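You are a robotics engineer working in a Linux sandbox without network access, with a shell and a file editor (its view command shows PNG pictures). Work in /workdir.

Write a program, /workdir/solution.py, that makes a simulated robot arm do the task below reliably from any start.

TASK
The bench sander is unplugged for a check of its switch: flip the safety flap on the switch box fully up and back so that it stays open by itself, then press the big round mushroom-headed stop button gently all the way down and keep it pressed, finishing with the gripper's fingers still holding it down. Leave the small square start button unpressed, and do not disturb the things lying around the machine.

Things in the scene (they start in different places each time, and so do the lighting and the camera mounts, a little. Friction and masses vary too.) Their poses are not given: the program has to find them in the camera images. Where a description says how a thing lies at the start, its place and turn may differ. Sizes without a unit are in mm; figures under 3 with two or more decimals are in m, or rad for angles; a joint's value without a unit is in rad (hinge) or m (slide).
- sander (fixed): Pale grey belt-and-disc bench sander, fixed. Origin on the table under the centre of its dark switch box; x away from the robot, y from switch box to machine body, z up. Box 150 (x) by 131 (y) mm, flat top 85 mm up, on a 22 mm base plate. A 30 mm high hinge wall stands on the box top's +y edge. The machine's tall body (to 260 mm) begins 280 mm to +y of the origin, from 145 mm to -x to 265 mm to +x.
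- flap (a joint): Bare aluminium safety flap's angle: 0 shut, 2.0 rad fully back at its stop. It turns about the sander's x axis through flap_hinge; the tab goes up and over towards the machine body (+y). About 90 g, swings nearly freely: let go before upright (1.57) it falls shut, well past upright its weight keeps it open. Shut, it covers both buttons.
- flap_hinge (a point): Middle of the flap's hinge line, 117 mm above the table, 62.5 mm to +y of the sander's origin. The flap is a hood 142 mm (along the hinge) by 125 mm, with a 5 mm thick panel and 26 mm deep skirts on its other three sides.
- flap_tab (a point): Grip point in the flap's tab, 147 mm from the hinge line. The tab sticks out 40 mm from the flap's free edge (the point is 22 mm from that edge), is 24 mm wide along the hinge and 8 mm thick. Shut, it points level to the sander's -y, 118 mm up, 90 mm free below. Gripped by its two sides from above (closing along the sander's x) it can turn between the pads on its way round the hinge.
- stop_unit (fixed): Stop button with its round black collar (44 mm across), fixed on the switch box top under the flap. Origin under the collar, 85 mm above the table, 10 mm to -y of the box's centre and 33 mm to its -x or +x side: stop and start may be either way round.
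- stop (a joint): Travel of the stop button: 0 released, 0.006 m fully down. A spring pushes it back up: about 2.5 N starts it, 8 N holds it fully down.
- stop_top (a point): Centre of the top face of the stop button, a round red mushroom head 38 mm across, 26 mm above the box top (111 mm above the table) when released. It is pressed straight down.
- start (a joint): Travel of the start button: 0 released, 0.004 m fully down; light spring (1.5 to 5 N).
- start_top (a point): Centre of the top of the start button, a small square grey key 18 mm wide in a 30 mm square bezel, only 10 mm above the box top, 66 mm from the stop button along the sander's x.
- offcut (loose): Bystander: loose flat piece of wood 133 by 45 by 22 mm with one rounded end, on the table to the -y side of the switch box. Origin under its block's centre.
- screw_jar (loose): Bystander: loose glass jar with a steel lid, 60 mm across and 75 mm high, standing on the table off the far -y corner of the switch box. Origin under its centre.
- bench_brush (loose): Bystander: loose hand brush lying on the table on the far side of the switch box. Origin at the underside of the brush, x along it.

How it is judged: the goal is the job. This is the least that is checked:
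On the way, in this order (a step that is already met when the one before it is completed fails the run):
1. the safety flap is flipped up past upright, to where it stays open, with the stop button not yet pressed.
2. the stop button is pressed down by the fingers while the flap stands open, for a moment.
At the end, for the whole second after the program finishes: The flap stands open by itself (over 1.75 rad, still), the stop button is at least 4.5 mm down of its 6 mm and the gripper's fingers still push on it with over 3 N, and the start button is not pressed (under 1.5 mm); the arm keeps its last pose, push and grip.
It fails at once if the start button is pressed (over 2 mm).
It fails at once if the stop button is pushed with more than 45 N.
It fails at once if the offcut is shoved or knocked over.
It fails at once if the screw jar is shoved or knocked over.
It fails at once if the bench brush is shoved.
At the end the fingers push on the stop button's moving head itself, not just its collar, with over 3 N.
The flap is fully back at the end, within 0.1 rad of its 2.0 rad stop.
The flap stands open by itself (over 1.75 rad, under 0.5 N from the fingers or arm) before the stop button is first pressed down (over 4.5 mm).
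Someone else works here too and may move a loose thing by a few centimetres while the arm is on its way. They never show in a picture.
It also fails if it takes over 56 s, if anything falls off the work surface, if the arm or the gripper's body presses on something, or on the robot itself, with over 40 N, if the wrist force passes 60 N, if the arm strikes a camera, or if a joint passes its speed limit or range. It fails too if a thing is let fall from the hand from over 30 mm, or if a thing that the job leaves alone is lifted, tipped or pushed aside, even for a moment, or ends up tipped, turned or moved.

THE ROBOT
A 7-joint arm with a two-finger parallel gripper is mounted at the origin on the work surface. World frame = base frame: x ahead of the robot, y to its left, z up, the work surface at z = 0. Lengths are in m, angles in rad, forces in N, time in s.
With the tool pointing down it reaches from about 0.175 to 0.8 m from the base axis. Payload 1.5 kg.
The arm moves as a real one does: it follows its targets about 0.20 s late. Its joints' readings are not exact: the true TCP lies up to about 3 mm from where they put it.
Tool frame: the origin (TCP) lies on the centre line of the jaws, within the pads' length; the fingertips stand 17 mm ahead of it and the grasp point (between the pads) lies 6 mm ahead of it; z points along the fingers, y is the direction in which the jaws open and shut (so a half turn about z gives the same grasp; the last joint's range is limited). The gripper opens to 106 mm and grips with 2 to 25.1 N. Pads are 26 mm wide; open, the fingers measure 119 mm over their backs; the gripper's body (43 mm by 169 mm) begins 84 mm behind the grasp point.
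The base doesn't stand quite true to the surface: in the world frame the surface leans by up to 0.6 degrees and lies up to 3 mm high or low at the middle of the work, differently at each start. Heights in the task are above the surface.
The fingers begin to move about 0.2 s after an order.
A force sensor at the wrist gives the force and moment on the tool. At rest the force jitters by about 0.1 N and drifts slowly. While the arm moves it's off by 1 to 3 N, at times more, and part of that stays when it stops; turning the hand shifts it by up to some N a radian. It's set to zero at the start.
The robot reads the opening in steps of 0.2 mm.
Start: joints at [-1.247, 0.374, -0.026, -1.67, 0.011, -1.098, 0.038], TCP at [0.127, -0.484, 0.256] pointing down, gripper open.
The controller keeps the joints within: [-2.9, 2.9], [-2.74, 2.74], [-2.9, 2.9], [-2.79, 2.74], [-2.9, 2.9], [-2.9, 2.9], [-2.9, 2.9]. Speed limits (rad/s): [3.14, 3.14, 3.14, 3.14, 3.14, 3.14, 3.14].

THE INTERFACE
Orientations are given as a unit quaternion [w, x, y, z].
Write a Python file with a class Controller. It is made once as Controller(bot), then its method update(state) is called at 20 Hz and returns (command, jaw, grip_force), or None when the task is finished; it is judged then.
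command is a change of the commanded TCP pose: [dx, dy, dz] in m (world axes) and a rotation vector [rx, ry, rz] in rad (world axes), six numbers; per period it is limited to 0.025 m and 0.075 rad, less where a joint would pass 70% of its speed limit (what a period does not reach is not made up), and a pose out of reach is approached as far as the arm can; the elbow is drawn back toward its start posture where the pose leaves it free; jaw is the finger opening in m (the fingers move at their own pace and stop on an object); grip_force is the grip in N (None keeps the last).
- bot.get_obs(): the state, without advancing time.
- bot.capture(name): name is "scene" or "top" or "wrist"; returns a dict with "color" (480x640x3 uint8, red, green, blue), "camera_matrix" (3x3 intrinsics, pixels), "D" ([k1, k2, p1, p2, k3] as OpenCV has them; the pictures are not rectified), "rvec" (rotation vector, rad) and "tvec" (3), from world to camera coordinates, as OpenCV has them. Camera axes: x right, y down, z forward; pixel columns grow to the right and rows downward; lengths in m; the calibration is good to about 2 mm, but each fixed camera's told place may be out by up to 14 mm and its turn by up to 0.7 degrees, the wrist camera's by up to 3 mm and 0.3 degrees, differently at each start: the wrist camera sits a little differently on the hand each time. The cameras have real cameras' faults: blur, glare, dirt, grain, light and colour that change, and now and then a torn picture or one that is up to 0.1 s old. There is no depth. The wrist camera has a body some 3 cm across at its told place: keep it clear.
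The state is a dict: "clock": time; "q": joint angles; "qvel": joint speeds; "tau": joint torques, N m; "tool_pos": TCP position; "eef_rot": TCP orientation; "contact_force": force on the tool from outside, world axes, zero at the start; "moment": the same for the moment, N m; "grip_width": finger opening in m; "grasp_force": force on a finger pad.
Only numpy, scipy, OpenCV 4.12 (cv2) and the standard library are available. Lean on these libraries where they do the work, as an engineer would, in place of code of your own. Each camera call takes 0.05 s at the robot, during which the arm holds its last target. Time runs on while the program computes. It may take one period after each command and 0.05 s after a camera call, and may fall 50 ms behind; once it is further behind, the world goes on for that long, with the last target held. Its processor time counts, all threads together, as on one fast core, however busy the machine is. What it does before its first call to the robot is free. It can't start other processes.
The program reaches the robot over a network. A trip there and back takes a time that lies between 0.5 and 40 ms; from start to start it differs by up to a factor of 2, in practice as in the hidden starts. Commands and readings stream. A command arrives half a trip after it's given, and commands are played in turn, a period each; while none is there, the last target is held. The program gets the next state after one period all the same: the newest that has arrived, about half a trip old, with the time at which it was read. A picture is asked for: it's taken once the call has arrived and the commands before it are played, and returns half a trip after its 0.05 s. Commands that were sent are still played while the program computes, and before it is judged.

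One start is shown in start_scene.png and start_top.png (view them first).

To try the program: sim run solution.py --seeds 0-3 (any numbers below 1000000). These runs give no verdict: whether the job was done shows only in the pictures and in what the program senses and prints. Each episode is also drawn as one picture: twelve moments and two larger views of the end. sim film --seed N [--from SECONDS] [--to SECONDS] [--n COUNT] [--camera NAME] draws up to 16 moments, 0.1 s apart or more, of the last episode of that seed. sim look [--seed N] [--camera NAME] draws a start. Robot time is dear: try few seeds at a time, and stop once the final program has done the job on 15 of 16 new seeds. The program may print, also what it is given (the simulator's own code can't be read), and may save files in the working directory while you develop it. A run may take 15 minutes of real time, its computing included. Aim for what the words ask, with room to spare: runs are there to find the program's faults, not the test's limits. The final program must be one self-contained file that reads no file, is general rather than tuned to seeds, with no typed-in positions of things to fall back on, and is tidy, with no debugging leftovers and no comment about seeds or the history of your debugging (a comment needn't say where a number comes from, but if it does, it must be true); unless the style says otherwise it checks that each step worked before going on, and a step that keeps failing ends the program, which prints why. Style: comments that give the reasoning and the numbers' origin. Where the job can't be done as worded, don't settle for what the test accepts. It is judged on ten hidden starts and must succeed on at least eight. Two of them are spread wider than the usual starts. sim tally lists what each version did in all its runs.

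View /workdir/start_scene.png

View /workdir/start_top.png

```bash
cd /workdir; ls -la; sim --help; sim run --help; sim look --help; sim film --help; nproc; python3 -V
```

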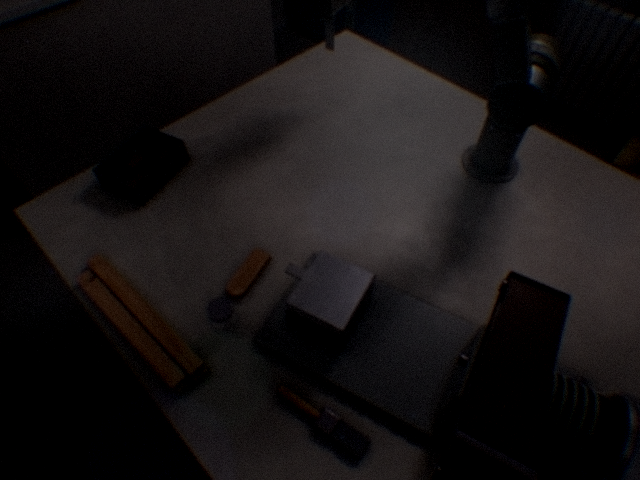

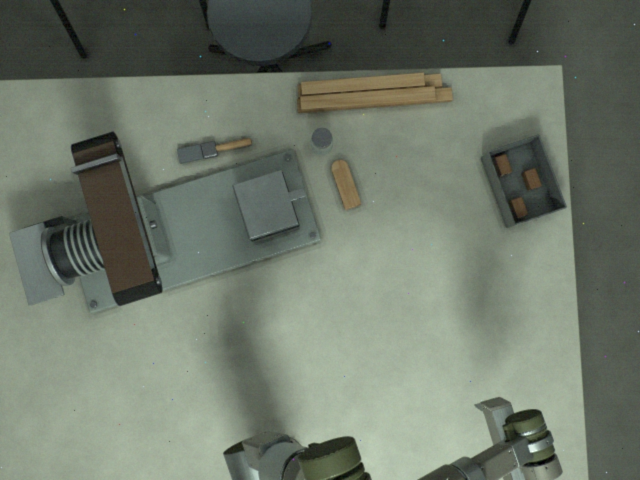

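```text
total 772
drwxr-xr-x  3 agent agent   4096 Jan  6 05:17 .
drwxr-xr-x 23 root  root    4096 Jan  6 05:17 ..
drwxr-xr-x  2 agent agent   4096 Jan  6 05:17 pics
-rw-r--r--  1 agent agent 386728 Jan  1  1970 start_scene.png
-rw-r--r--  1 agent agent 387985 Jan  1  1970 start_top.png
usage: sim [-h] {run,look,film,tally} ...

positional arguments:
  {run,look,film,tally}

options:
  -h, --help            show this help message and exit
usage: sim run [-h] [--seeds SEEDS] [--film] program

positional arguments:
  program

options:
  -h, --help     show this help message and exit
  --seeds SEEDS
  --film
usage: sim look [-h] [--seed SEED] [--camera CAMERA]

options:
  -h, --help       show this help message and exit
  --seed SEED
  --camera CAMERA
usage: sim film [-h] [--seed SEED] [--from START] [--to STOP] [--n N]
                [--camera CAMERA]

options:
  -h, --help       show this help message and exit
  --seed SEED
  --from START
  --to STOP
  --n N
  --camera CAMERA
4
Python 3.13.15
```

```bash
cd /workdir; for s in 0 1 2 3; do sim look --seed $s --camera top; done; sim look --seed 0 --camera wrist; sim look --seed 0; ls pics; sim tally; python3 -c "import matplotlib" 
```

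```text
picture: /workdir/pics/look_1.png
picture: /workdir/pics/look_2.png
picture: /workdir/pics/look_3.png
picture: /workdir/pics/look_4.png
picture: /workdir/pics/look_5.png
picture: /workdir/pics/look_6.png
look_1.png
look_2.png
look_3.png
look_4.png
look_5.png
look_6.png
no runs yet
Traceback (most recent call last):
  File "<string>", line 1, in <module>
    import matplotlib
ModuleNotFoundError: No module named 'matplotlib'
```

```bash
cd /workdir; cat > mont.py <<'E'
import sys,cv2,numpy as np
out=sys.argv[1]; n=int(sys.argv[2]); ims=[cv2.imread(f) for f in sys.argv[3:]]
h,w=ims[0].shape[:2]; ims=[cv2.resize(i,(w,h)) for i in ims]
while len(ims)%n: ims.append(np.zeros_like(ims[0]))
cv2.imwrite(out,np.vstack([np.hstack(ims[i:i+n]) for i in range(0,len(ims),n)]))
E
python3 mont.py m.png 3 pics/look_[1-6].png
```

View /workdir/m.png

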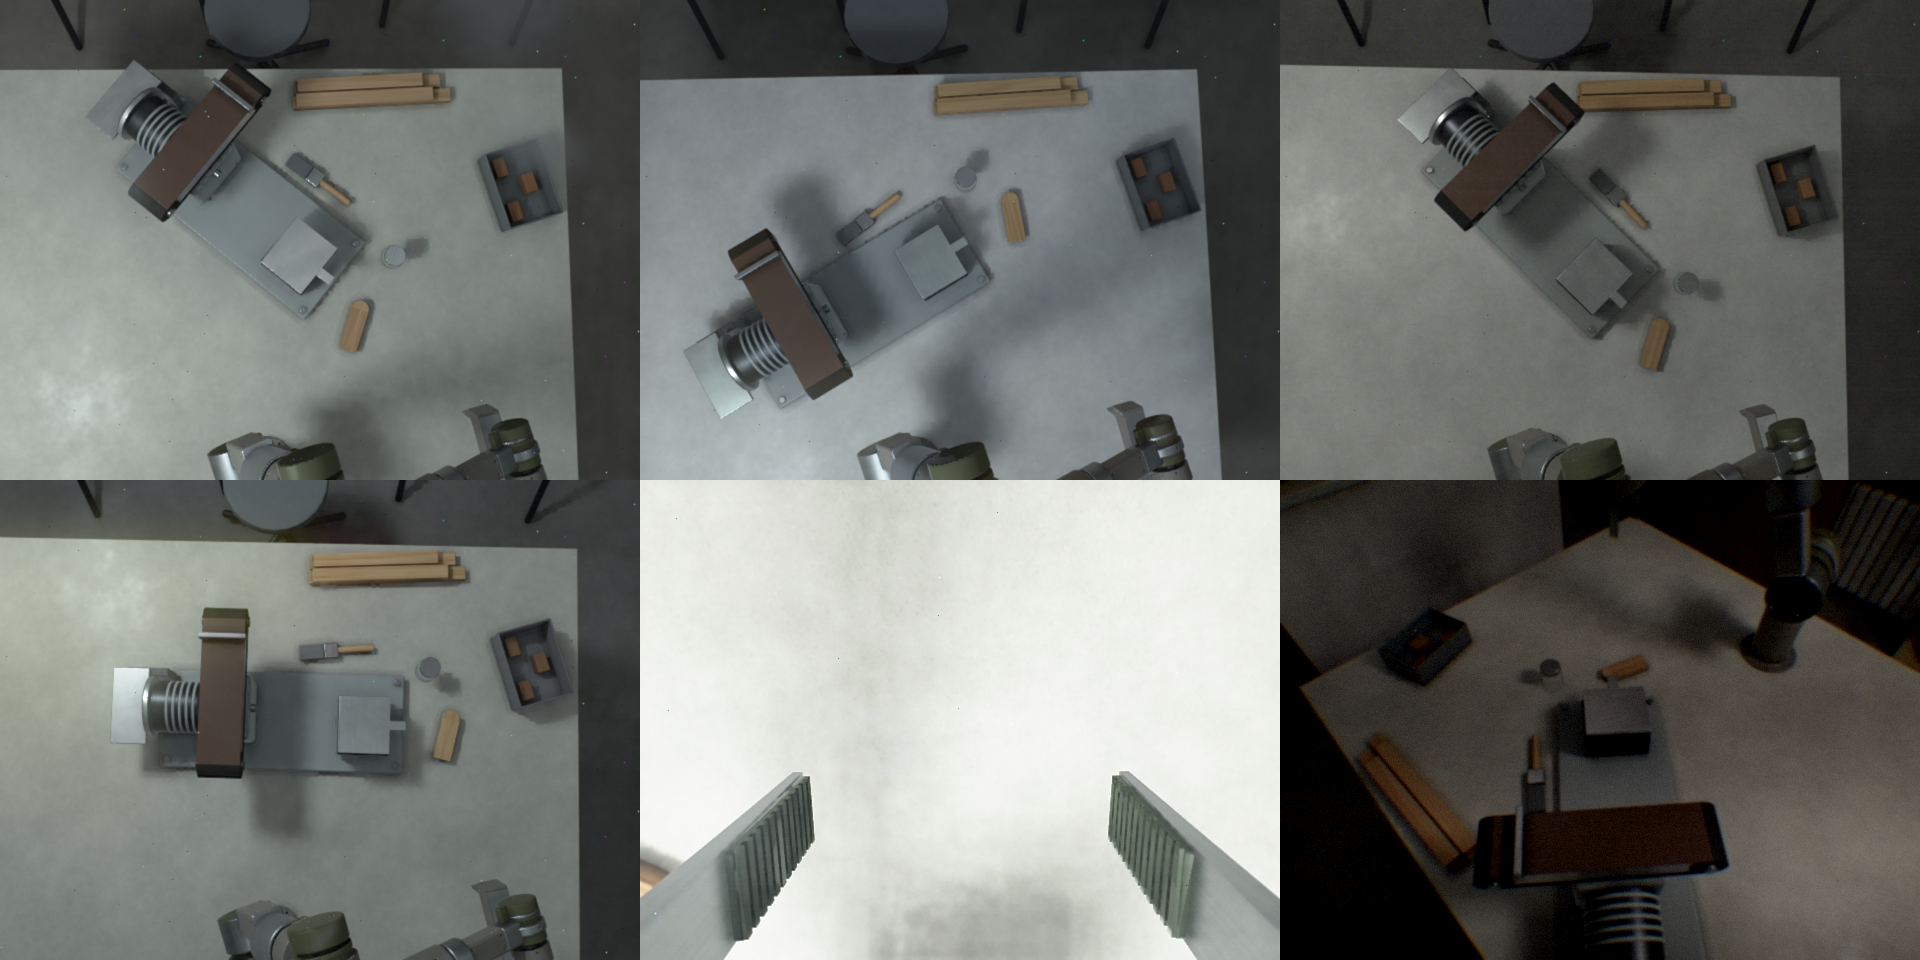

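```bash
cd /workdir; mkdir -p d; cat > cap.py <<'E'
import numpy as np, pickle, time, os
class Controller:
    def __init__(s,bot):
        s.bot=bot
    def update(s,st):
        d={'st':st}
        for n in ('top','scene','wrist'):
            d[n]=[s.bot.capture(n) for _ in range(2)]
        k=len([f for f in os.listdir('/workdir/d') if f.startswith('s')])
        pickle.dump(d,open('/workdir/d/s%d_%d.pkl'%(k,time.time()%1e5*100),'wb'))
        print(k,st)
        for n in ('top','scene','wrist'):
            print(n,{k:np.round(v,4).tolist() for k,v in d[n][0].items() if k!='color'})
        return None
E
time sim run cap.py --seeds 0-1; ls d
```

```text
seed 0: ran (1.61 s)
  peaks (forces smoothed over 0.04 s; joint_speed as a share of its limit): {'wrist_N': 0.2, 'joint_speed': 0.0}
  printed:
    0 {'clock': 0.0, 'q': array([-1.24658321,  0.38066399, -0.02519548, -1.67665041,  0.0126846 ,
           -1.09837765,  0.03781507]), 'qvel': array([-0.00275025,  0.00836572,  0.00088378, -0.00770279,  0.00301664,
            0.00049667,  0.00010886]), 'tau': array([ -0.11361963, -23.35816351,  -1.64809556,   9.15253362,
            -0.64500201,   0.03914441,   0.03835709]), 'tool_pos': array([ 0.12698102, -0.47998905,  0.24965727]), 'eef_rot': array([-0.00480706,  0.79189774, -0.61061308, -0.00515012]), 'contact_force': array([0., 0., 0.]), 'moment': array([-0.00253891, -0.00164226, -0.00381893]), 'grasp_force': 0.0, 'grip_width': 0.10596799999999999}
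    top {'camera_matrix': [[613.2267, 0.0, 313.9133], [0.0, 613.08, 242.42], [0.0, 0.0, 1.0]], 'D': [0.0, 0.0, 0.0, 0.0, 0.0], 'rvec': [2.1613, -2.1901, 0.0877], 'tvec': [-0.1165, 0.5828, 1.5738]}
    scene {'camera_matrix': [[429.8, 0.0, 320.5], [0.0, 429.6, 239.9], [0.0, 0.0, 1.0]], 'D': [-0.028, 0.0185, 0.0, 0.0, 0.0], 'rvec': [1.0201, 2.5876, -0.8201], 'tvec': [0.4749, -0.1848, 1.2557]}
    wrist {'camera_matrix': [[451.28, 0.0, 325.3], [0.0, 451.28, 244.95], [0.0, 0.0, 1.0]], 'D': [0.1177, 0.0, 0.0, 0.0, 0.0], 'rvec': [-0.3943, 3.0566, 0.4083], 'tvec': [-0.0019, 0.4449, 0.5212]}
seed 1: ran (1.61 s)
  peaks (forces smoothed over 0.04 s; joint_speed as a share of its limit): {'wrist_N': 0.07, 'joint_speed': 0.0}
  printed:
    1 {'clock': 0.0, 'q': array([-1.24673079,  0.37382945, -0.02529808, -1.67676622,  0.01263749,
           -1.09852809,  0.03779953]), 'qvel': array([-0.00209009, -0.00038147, -0.0001526 ,  0.00039132,  0.00014672,
            0.00083995,  0.00075126]), 'tau': array([  0.14086327, -25.88570923,  -1.50804297,   9.26164233,
            -0.58690086,   0.04243422,   0.03767675]), 'tool_pos': array([ 0.12689593, -0.48015013,  0.25301327]), 'eef_rot': array([-0.00295127,  0.7918507 , -0.61070271, -0.0024409 ]), 'contact_force': array([0., 0., 0.]), 'moment': array([ 0.00376855, -0.00862228,  0.00255099]), 'grasp_force': 0.0, 'grip_width': 0.10596799999999999}
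    top {'camera_matrix': [[613.2267, 0.0, 313.9133], [0.0, 613.08, 242.42], [0.0, 0.0, 1.0]], 'D': [0.0, 0.0, 0.0, 0.0, 0.0], 'rvec': [2.1524, -2.1965, 0.0841], 'tvec': [-0.085, 0.5695, 1.5884]}
    scene {'camera_matrix': [[429.8, 0.0, 320.5], [0.0, 429.6, 239.9], [0.0, 0.0, 1.0]], 'D': [-0.028, 0.0185, 0.0, 0.0, 0.0], 'rvec': [1.0659, 2.5565, -0.8264], 'tvec': [0.4662, -0.2208, 1.2214]}
    wrist {'camera_matrix': [[451.28, 0.0, 325.3], [0.0, 451.28, 244.95], [0.0, 0.0, 1.0]], 'D': [0.1177, 0.0, 0.0, 0.0, 0.0], 'rvec': [-0.3944, 3.0592, 0.3978], 'tvec': [-0.0019, 0.4468, 0.5217]}
2 run
s0_1269653.pkl
s1_1269661.pkl

real	0m3.352s
user	0m0.027s
sys	0m0.004s
```

```bash
cd /workdir; sed -i '/print/d;/for n in .*:$/{x;s/^/x/;/xx/{x;d};x}' cap.py; cat cap.py; sim run cap.py --seeds 2-15 | tail -1; cat > common.py <<'E'
import pickle,glob,numpy as np,cv2
from scipy.spatial.transform import Rotation as Rot
def load(k): return pickle.load(open(glob.glob('/workdir/d/s%d_*.pkl'%k)[0],'rb'))
def grid(ims,n,f):
    ims=list(ims)
    while len(ims)%n: ims.append(np.zeros_like(ims[0]))
    cv2.imwrite(f,np.vstack([np.hstack(ims[i:i+n]) for i in range(0,len(ims),n)])[...,::-1])
E
python3 -c "
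from common import *
grid([load(k)['top'][0]['color'][20:400,40:520] for k in range(16)],4,'m.png')
for k in range(4):
  d=load(k); st=d['st']; q=st['eef_rot']; R=Rot.from_quat(np.r_[q[1:],q[0]]).as_matrix()
  for n in ('top','scene','wrist'):
    c=d[n][0]; Rc=cv2.Rodrigues(np.array(c['rvec']))[0]; p=-Rc.T@np.ravel(c['tvec']); print(n,p.round(3))
  print((R.T@(p-st['tool_pos'])).round(4)); print((R.T@Rc.T).round(3))
print(R.round(3))
"
```

View /workdir/m.png

```text
import numpy as np, pickle, time, os
class Controller:
    def __init__(s,bot):
        s.bot=bot
    def update(s,st):
        d={'st':st}
        for n in ('top','scene','wrist'):
            d[n]=[s.bot.capture(n) for _ in range(2)]
        k=len([f for f in os.listdir('/workdir/d') if f.startswith('s')])
        pickle.dump(d,open('/workdir/d/s%d_%d.pkl'%(k,time.time()%1e5*100),'wb'))
        return None
14 run
top [ 0.445 -0.131  1.617]
scene [0.962 0.303 0.905]
wrist [ 0.141 -0.548  0.386]
[ 0.0676  0.0033 -0.1375]
[[-0.001 -0.969 -0.249]
 [ 1.    -0.001  0.   ]
 [-0.    -0.249  0.969]]
top [ 0.431 -0.107  1.63 ]
scene [0.975 0.29  0.851]
wrist [ 0.141 -0.547  0.39 ]
[ 0.0676  0.0033 -0.1377]
[[-0.001 -0.969 -0.248]
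 [ 1.    -0.001  0.   ]
 [-0.    -0.248  0.969]]
top [ 0.432 -0.116  1.639]
scene [0.971 0.305 0.883]
wrist [ 0.142 -0.55   0.393]
[ 0.0676  0.0033 -0.1377]
[[-0.001 -0.969 -0.248]
 [ 1.    -0.001  0.   ]
 [-0.    -0.248  0.969]]
top [ 0.433 -0.106  1.643]
scene [0.977 0.315 0.881]
wrist [ 0.141 -0.547  0.39 ]
[ 0.0676  0.0033 -0.1377]
[[-0.001 -0.969 -0.248]
 [ 1.    -0.001  0.   ]
 [-0.    -0.248  0.969]]
[[ 0.254 -0.967 -0.   ]
 [-0.967 -0.254  0.008]
 [-0.007 -0.002 -1.   ]]
```

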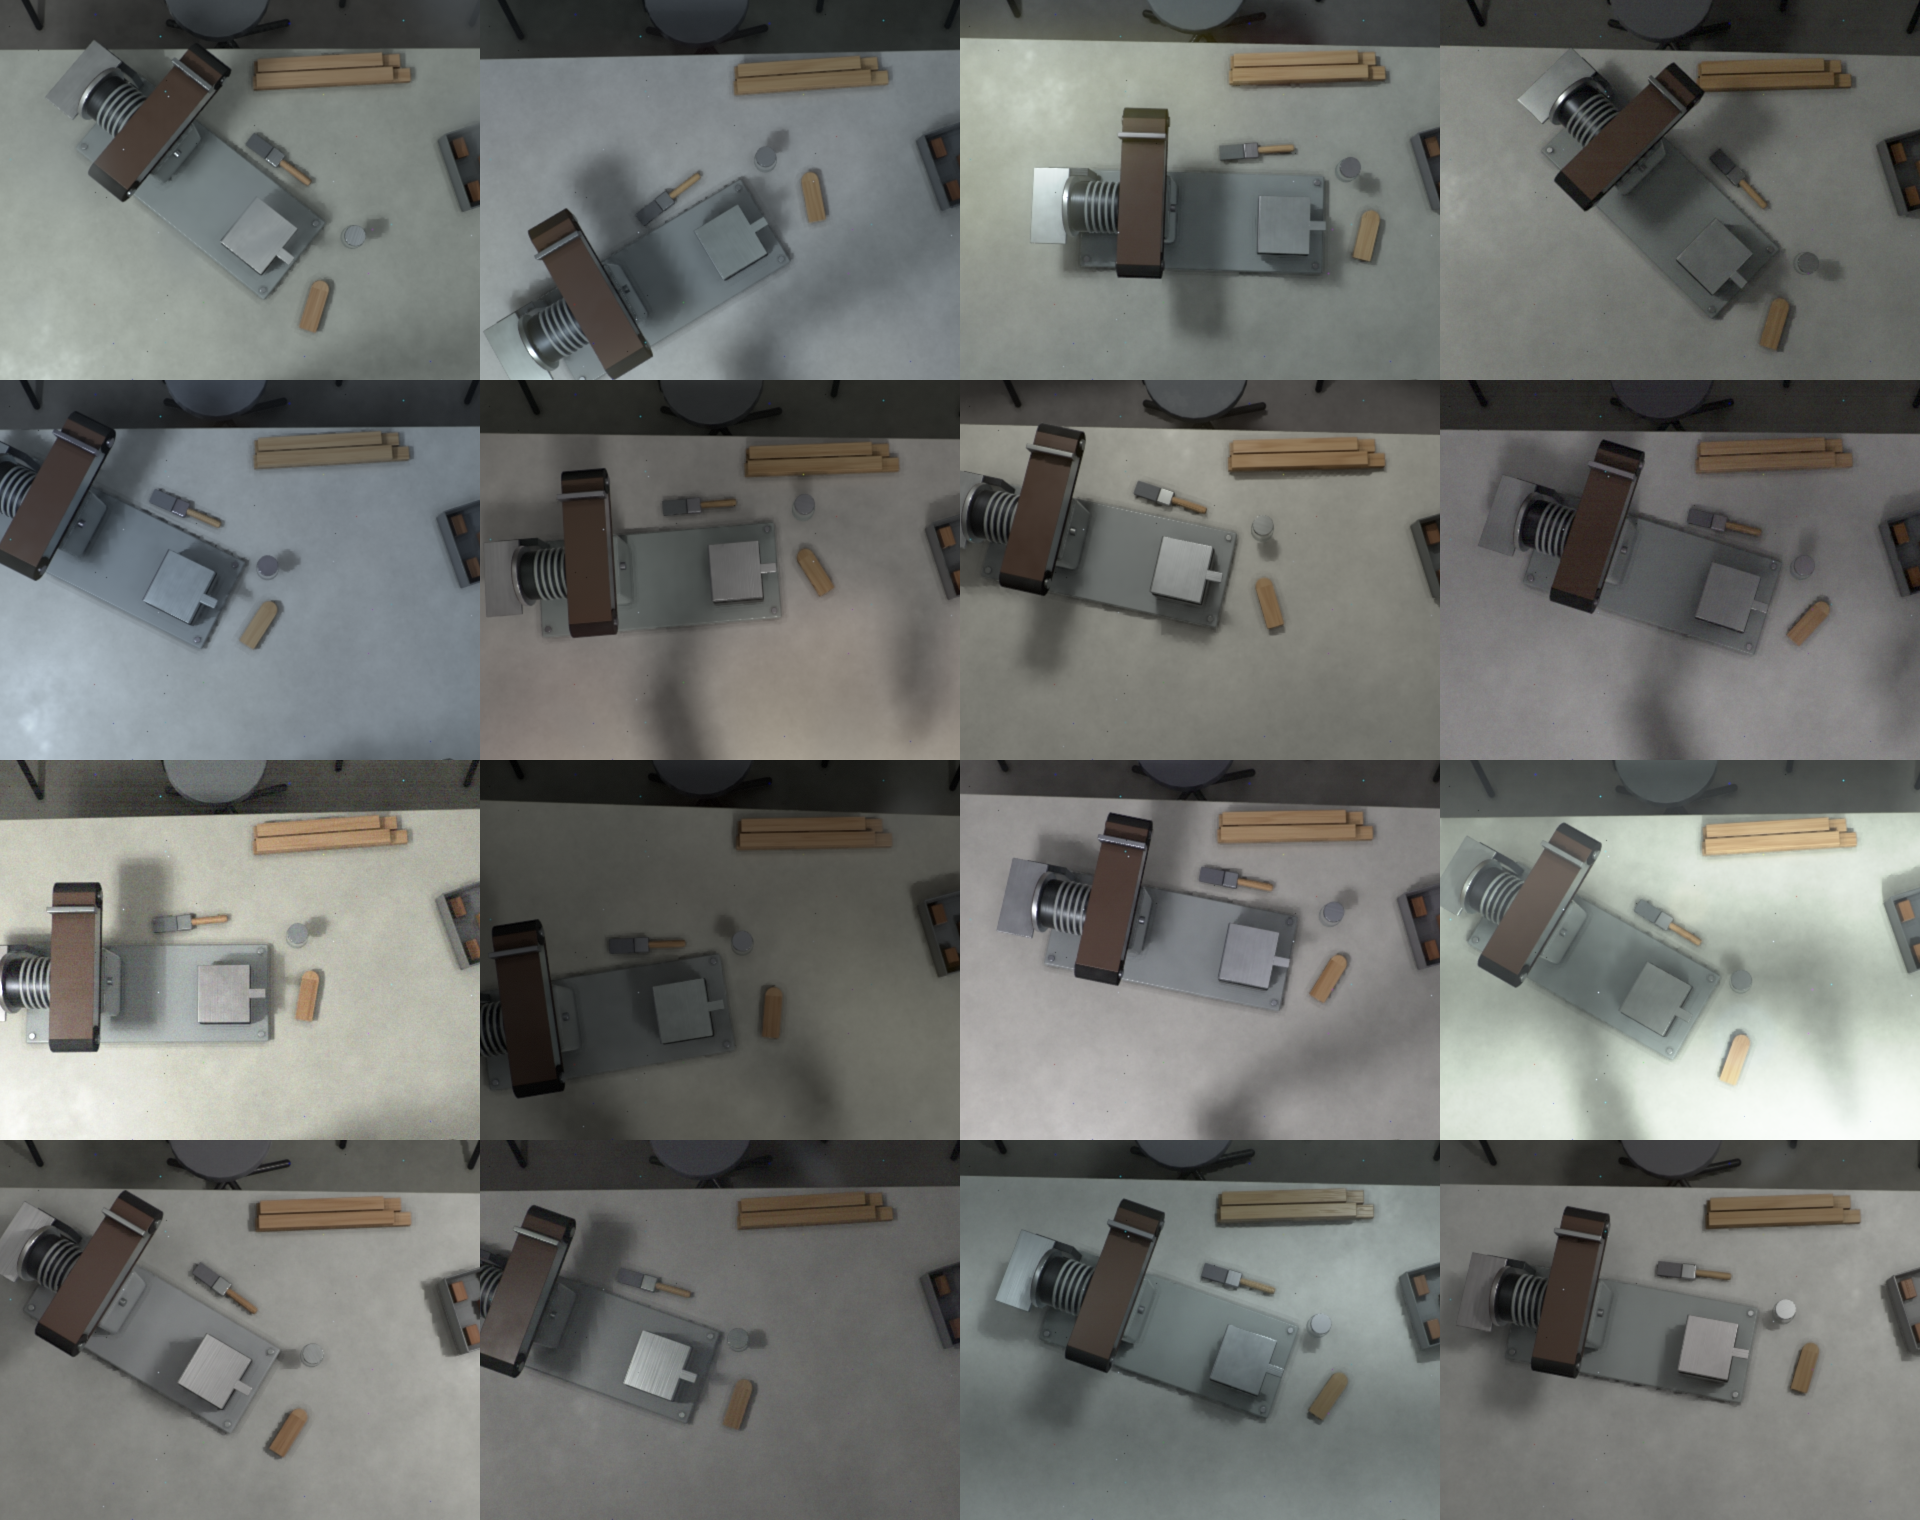

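```bash
cd /workdir; cat > coarse0.py <<'E'
from common import *
def proj(c,P): return cv2.projectPoints(P.reshape(-1,3).astype(float),np.array(c['rvec'],float),np.array(c['tvec'],float),np.array(c['camera_matrix']),np.array(c['D'],float))[0].reshape(P.shape[:-1]+(2,))
def rect(c,img,o,yaw,xs,ys,z):
    X,Y=np.meshgrid(xs,ys); cs,sn=np.cos(yaw),np.sin(yaw)
    uv=proj(c,np.stack([o[0]+cs*X-sn*Y,o[1]+sn*X+cs*Y,0*X+z],-1)).astype(np.float32)
    return cv2.remap(img,uv,None,cv2.INTER_CUBIC,borderMode=cv2.BORDER_REPLICATE)
seg=[(-71,62.5,71,62.5),(-71,-62.5,-71,62.5),(71,-62.5,71,62.5),(-71,-62.5,-12,-62.5),(12,-62.5,71,-62.5),(-12,-62.5,-12,-102.5),(12,-62.5,12,-102.5),(-12,-102.5,12,-102.5)]
if __name__=='__main__':
  res=[];A=[0,0,0]
  for k in range(16):
    c=load(k)['top'][0]; g=np.log(cv2.GaussianBlur(c['color'].astype(np.float32).mean(2),(0,0),.7)+8)
    xs=np.arange(.25,.8,.002); ys=np.arange(-.3,.3,.002)
    r=rect(c,g,(0,0),0,xs,ys,.12); gx=cv2.Sobel(r,-1,1,0)/8; gy=cv2.Sobel(r,-1,0,1)/8
    best=(-9,)
    for yaw in np.radians(np.arange(-60,45,1.)):
        cs,sn=np.cos(yaw),np.sin(yaw); u=np.abs(gx*cs+gy*sn); v=np.abs(-gx*sn+gy*cs); m=np.hypot(gx,gy)+.02
        K=np.zeros((2,121,121),np.float32)
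        for a,b,c_,d in seg:
            p=[(int((60+(cs*x-sn*y)/2)*16),int((60+(sn*x+cs*y)/2)*16)) for x,y in((a,b),(c_,d))]
            t=np.zeros((121,121),np.uint8); cv2.line(t,p[0],p[1],255,1,cv2.LINE_AA,4); K[int(b==d)]+=t
        K/=K.sum()
        s=cv2.filter2D(((u-v)/m).astype(np.float32),-1,K[0]-K[1]); i=np.unravel_index(s.argmax(),s.shape)
        if s[i]>best[0]: best=(s[i],xs[i[1]],ys[i[0]],yaw)
    print(k,np.round(best[:3],3),round(np.degrees(best[3]))); res.append(best)
    for j,z in enumerate((.022,.12,.26)):
        im=rect(c,c['color'].astype(np.float32),best[1:3],best[3],np.arange(-.2,.3,.001),np.arange(-.2,.7,.001),z); A[j]=A[j]+im/im.mean()*110/16
  pickle.dump(res,open('c0.pkl','wb'))
  grid([a.clip(0,255).astype(np.uint8) for a in A],3,'m.png')
E
python3 coarse0.py
```

View /workdir/m.png

```text
0 [ 0.702  0.542 -0.086] -39
1 [ 0.676  0.514 -0.036] 29
2 [ 0.585  0.546 -0.232] 0
3 [ 0.66   0.498 -0.122] -44
4 [0.721 0.604 0.11 ] -28
5 [ 0.735  0.644 -0.054] 5
6 [0.766 0.646 0.03 ] -10
7 [ 0.683  0.588 -0.164] -16
8 [0.685 0.562 0.014] -2
9 [0.758 0.496 0.04 ] 10
10 [ 0.746  0.614 -0.158] -10
11 [0.569 0.512 0.044] -29
12 [0.753 0.548 0.036] -30
13 [0.786 0.576 0.138] -20
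14 [ 0.628  0.556 -0.136] -18
15 [ 0.745  0.594 -0.08 ] -10
```

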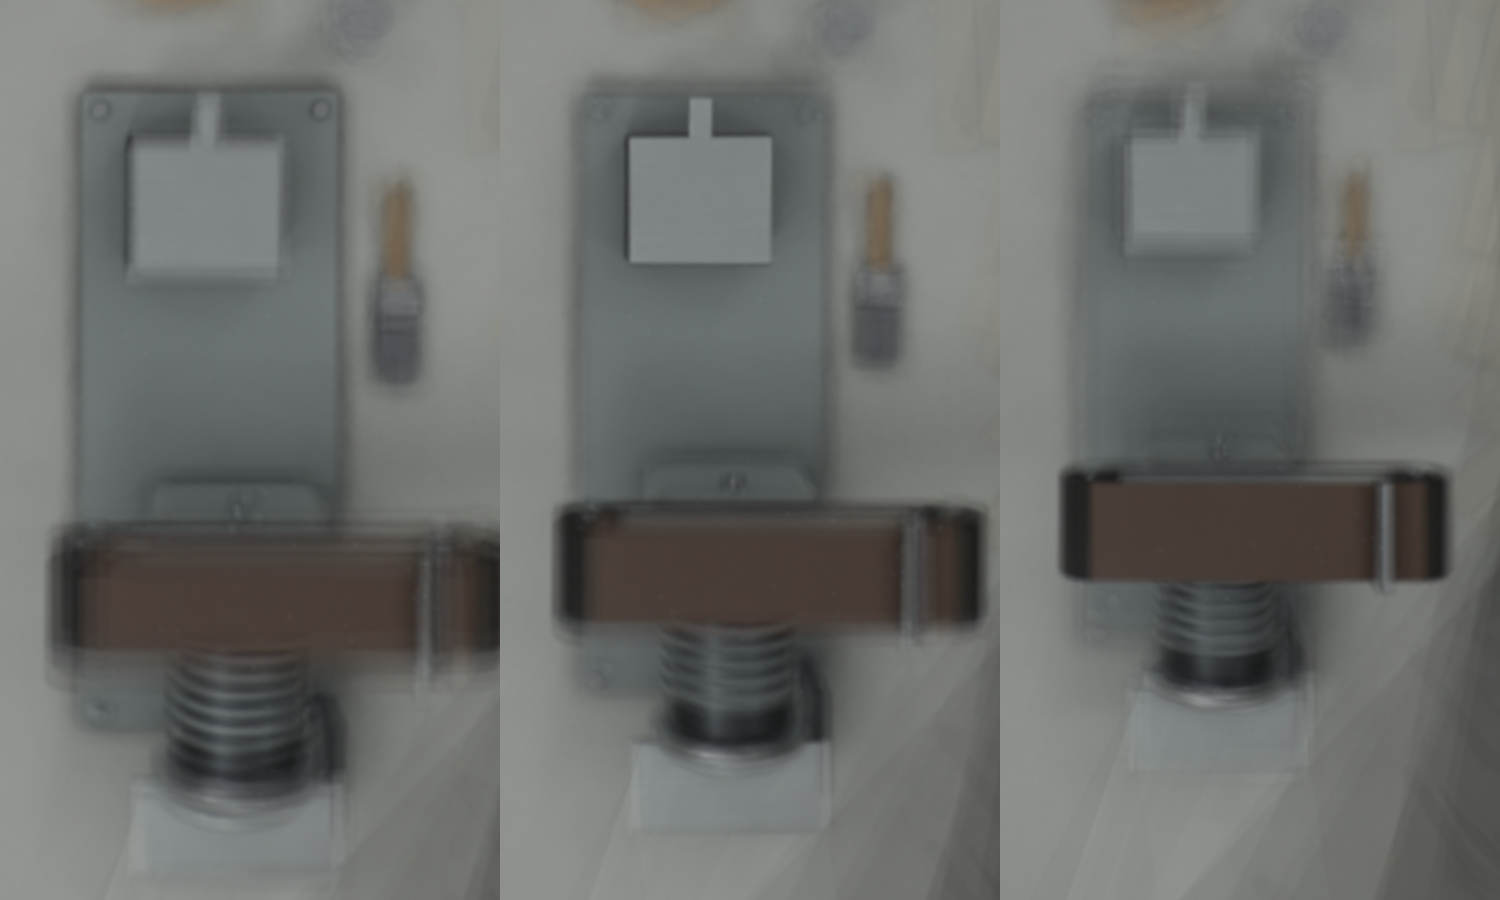

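```bash
cd /workdir; cat > ex1.py <<'E'
import numpy as np, cv2, pickle, os, time
from scipy.spatial.transform import Rotation as Rot
C0=pickle.load(open('/workdir/c0.pkl','rb'))
def down(yaw): return Rot.from_euler('z',yaw)*Rot.from_euler('x',np.pi)
class Controller:
    def __init__(s,bot):
        s.bot=bot; s.g=s.job(); s.log=[]; s.pics=[]; s.jaw=.106
    def update(s,st):
        s.st=st; s.p=st['tool_pos']; s.R=Rot.from_quat(np.roll(st['eef_rot'],-1))
        c=next(s.g,None)
        if c is None:
            pickle.dump((s.log,s.pics),open('/workdir/d/e%d.pkl'%s.k,'wb')); return None
        s.log.append((st,s.cp.copy(),s.cR.as_quat()))
        return c,s.jaw,8
    def step(s,p,R):
        c=np.r_[p-s.cp,(R*s.cR.inv()).as_rotvec()]; s.cp=p; s.cR=R; return c
    def move(s,p,R,v=.25,w=.9):
        p0,R0=s.cp,s.cR; rv=(R*R0.inv()).as_rotvec()
        n=int(max(np.linalg.norm(p-p0)/v,np.linalg.norm(rv)/w,.3)*1.57*20)
        for i in range(1,n+1):
            a=(1-np.cos(np.pi*i/n))/2
            yield s.step(p0+a*(p-p0),Rot.from_rotvec(a*rv)*R0)
    def wait(s,t):
        for _ in range(int(t*20)): yield np.zeros(6)
    def job(s):
        s.cp,s.cR=s.p.copy(),s.R
        tv=s.bot.capture('top')['tvec']
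        import glob
        s.k=min(range(16),key=lambda k:np.abs(pickle.load(open(glob.glob('/workdir/d/s%d_*'%k)[0],'rb'))['top'][0]['tvec']-tv).sum())
        _,x,y,yaw=C0[s.k]; S=Rot.from_euler('z',yaw); o=np.array([x,y,0])
        for P in ((0,0,.29),(0,-.08,.2)):
            yield from s.move(o+S.apply(P),down(yaw-np.pi/2))
            yield from s.wait(.8)
            s.pics.append((s.st,[s.bot.capture('wrist') for _ in range(2)]))
            print(s.st['clock'],s.p-s.cp,(s.R*s.cR.inv()).as_rotvec(),s.st['q'],s.st['contact_force'])
E
sim run ex1.py --seeds 0-3;  python3 -c "
from common import *
L=[pickle.load(open('d/e%d.pkl'%k,'rb'))[1] for k in range(4)]
grid([l[j][1][0]['color'] for j in (0,1) for l in L],4,'m.png')"
```

View /workdir/m.png

```text
seed 0: ran (7.51 s)
  peaks (forces smoothed over 0.04 s; joint_speed as a share of its limit): {'wrist_N': 0.76, 'joint_speed': 0.32}
  printed:
    4.45 [-2.01926586e-05 -3.66907275e-03  5.86828651e-03] [-0.01025161  0.00986871 -0.00050969] [-0.1609548   0.42195786  0.06861199 -1.47279977 -0.041268   -1.2567887
      2.16669017] [ 0.84795798 -0.44283421 -0.36852509]
    6.1 [-0.00013821 -0.00410957  0.00590751] [-0.0101693   0.00978694 -0.00128264] [-0.24307806  0.45352375 -0.00530361 -1.69753166 -0.01182074 -0.99757584
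      2.01134958] [ 1.02177265 -0.26965541 -0.15406338]
seed 1: ran (7.61 s)
  peaks (forces smoothed over 0.04 s; joint_speed as a share of its limit): {'wrist_N': 0.7, 'joint_speed': 0.17}
  printed:
    4.55 [ 6.23960559e-05 -3.48524969e-03  2.50341429e-03] [-0.00741773 -0.00214234 -0.00019913] [-0.13802539  0.33333494  0.15136473 -1.6124703  -0.06098252 -1.19785171
      1.09210593] [ 0.09491878  0.41263895 -0.15942247]
    6.2083 [ 0.00012405 -0.00344352  0.00260388] [-7.43484042e-03 -2.40562143e-03  3.29601522e-06] [-0.20423031  0.52255858  0.08181664 -1.58219348 -0.05563557 -1.03559189
      0.95960159] [0.03685212 0.42844503 0.20040109]
seed 2: ran (7.11 s)
  peaks (forces smoothed over 0.04 s; joint_speed as a share of its limit): {'wrist_N': 0.78, 'joint_speed': 0.35}
  printed:
    4.05 [-0.00012809 -0.00353201  0.00252061] [-0.00423315  0.00646911 -0.00062316] [-0.22315427  0.35702866  0.03555508 -1.58181259 -0.01903508 -1.20857504
      2.15635458] [-0.11239239 -0.54328462  0.24029218]
    5.7083 [-0.00024915 -0.00391951  0.00257661] [-0.00415981  0.00631936 -0.00135481] [-0.31104167  0.3997057  -0.03791291 -1.79842233  0.01070561 -0.94828795
      1.98783182] [-0.02681442 -0.38886957  0.34080091]
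seed 3: ran (6.96 s)
  peaks (forces smoothed over 0.04 s; joint_speed as a share of its limit): {'wrist_N': 0.8, 'joint_speed': 0.21}
  printed:
    3.9 [-0.0011923  -0.00041738  0.00018995] [-0.0006194   0.00222909 -0.00067004] [-0.43208568  0.50242713  0.11195749 -1.35653528 -0.05743157 -1.28762571
      1.25376362] [-0.18782966 -0.18100111 -0.23586349]
    5.5583 [-0.00120208 -0.00049397  0.00030657] [-0.00100708  0.00225883 -0.00025787] [-0.53600994  0.64931921  0.09215509 -1.35998765 -0.06347458 -1.13667723
      1.13533818] [ 0.33333425 -0.04729356 -0.46743281]
seed 0 drawn, picture: /workdir/pics/film_20_0.png
seed 1 drawn, picture: /workdir/pics/film_20_1.png
seed 2 drawn, picture: /workdir/pics/film_20_2.png
seed 3 drawn, picture: /workdir/pics/film_20_3.png
4 run
```

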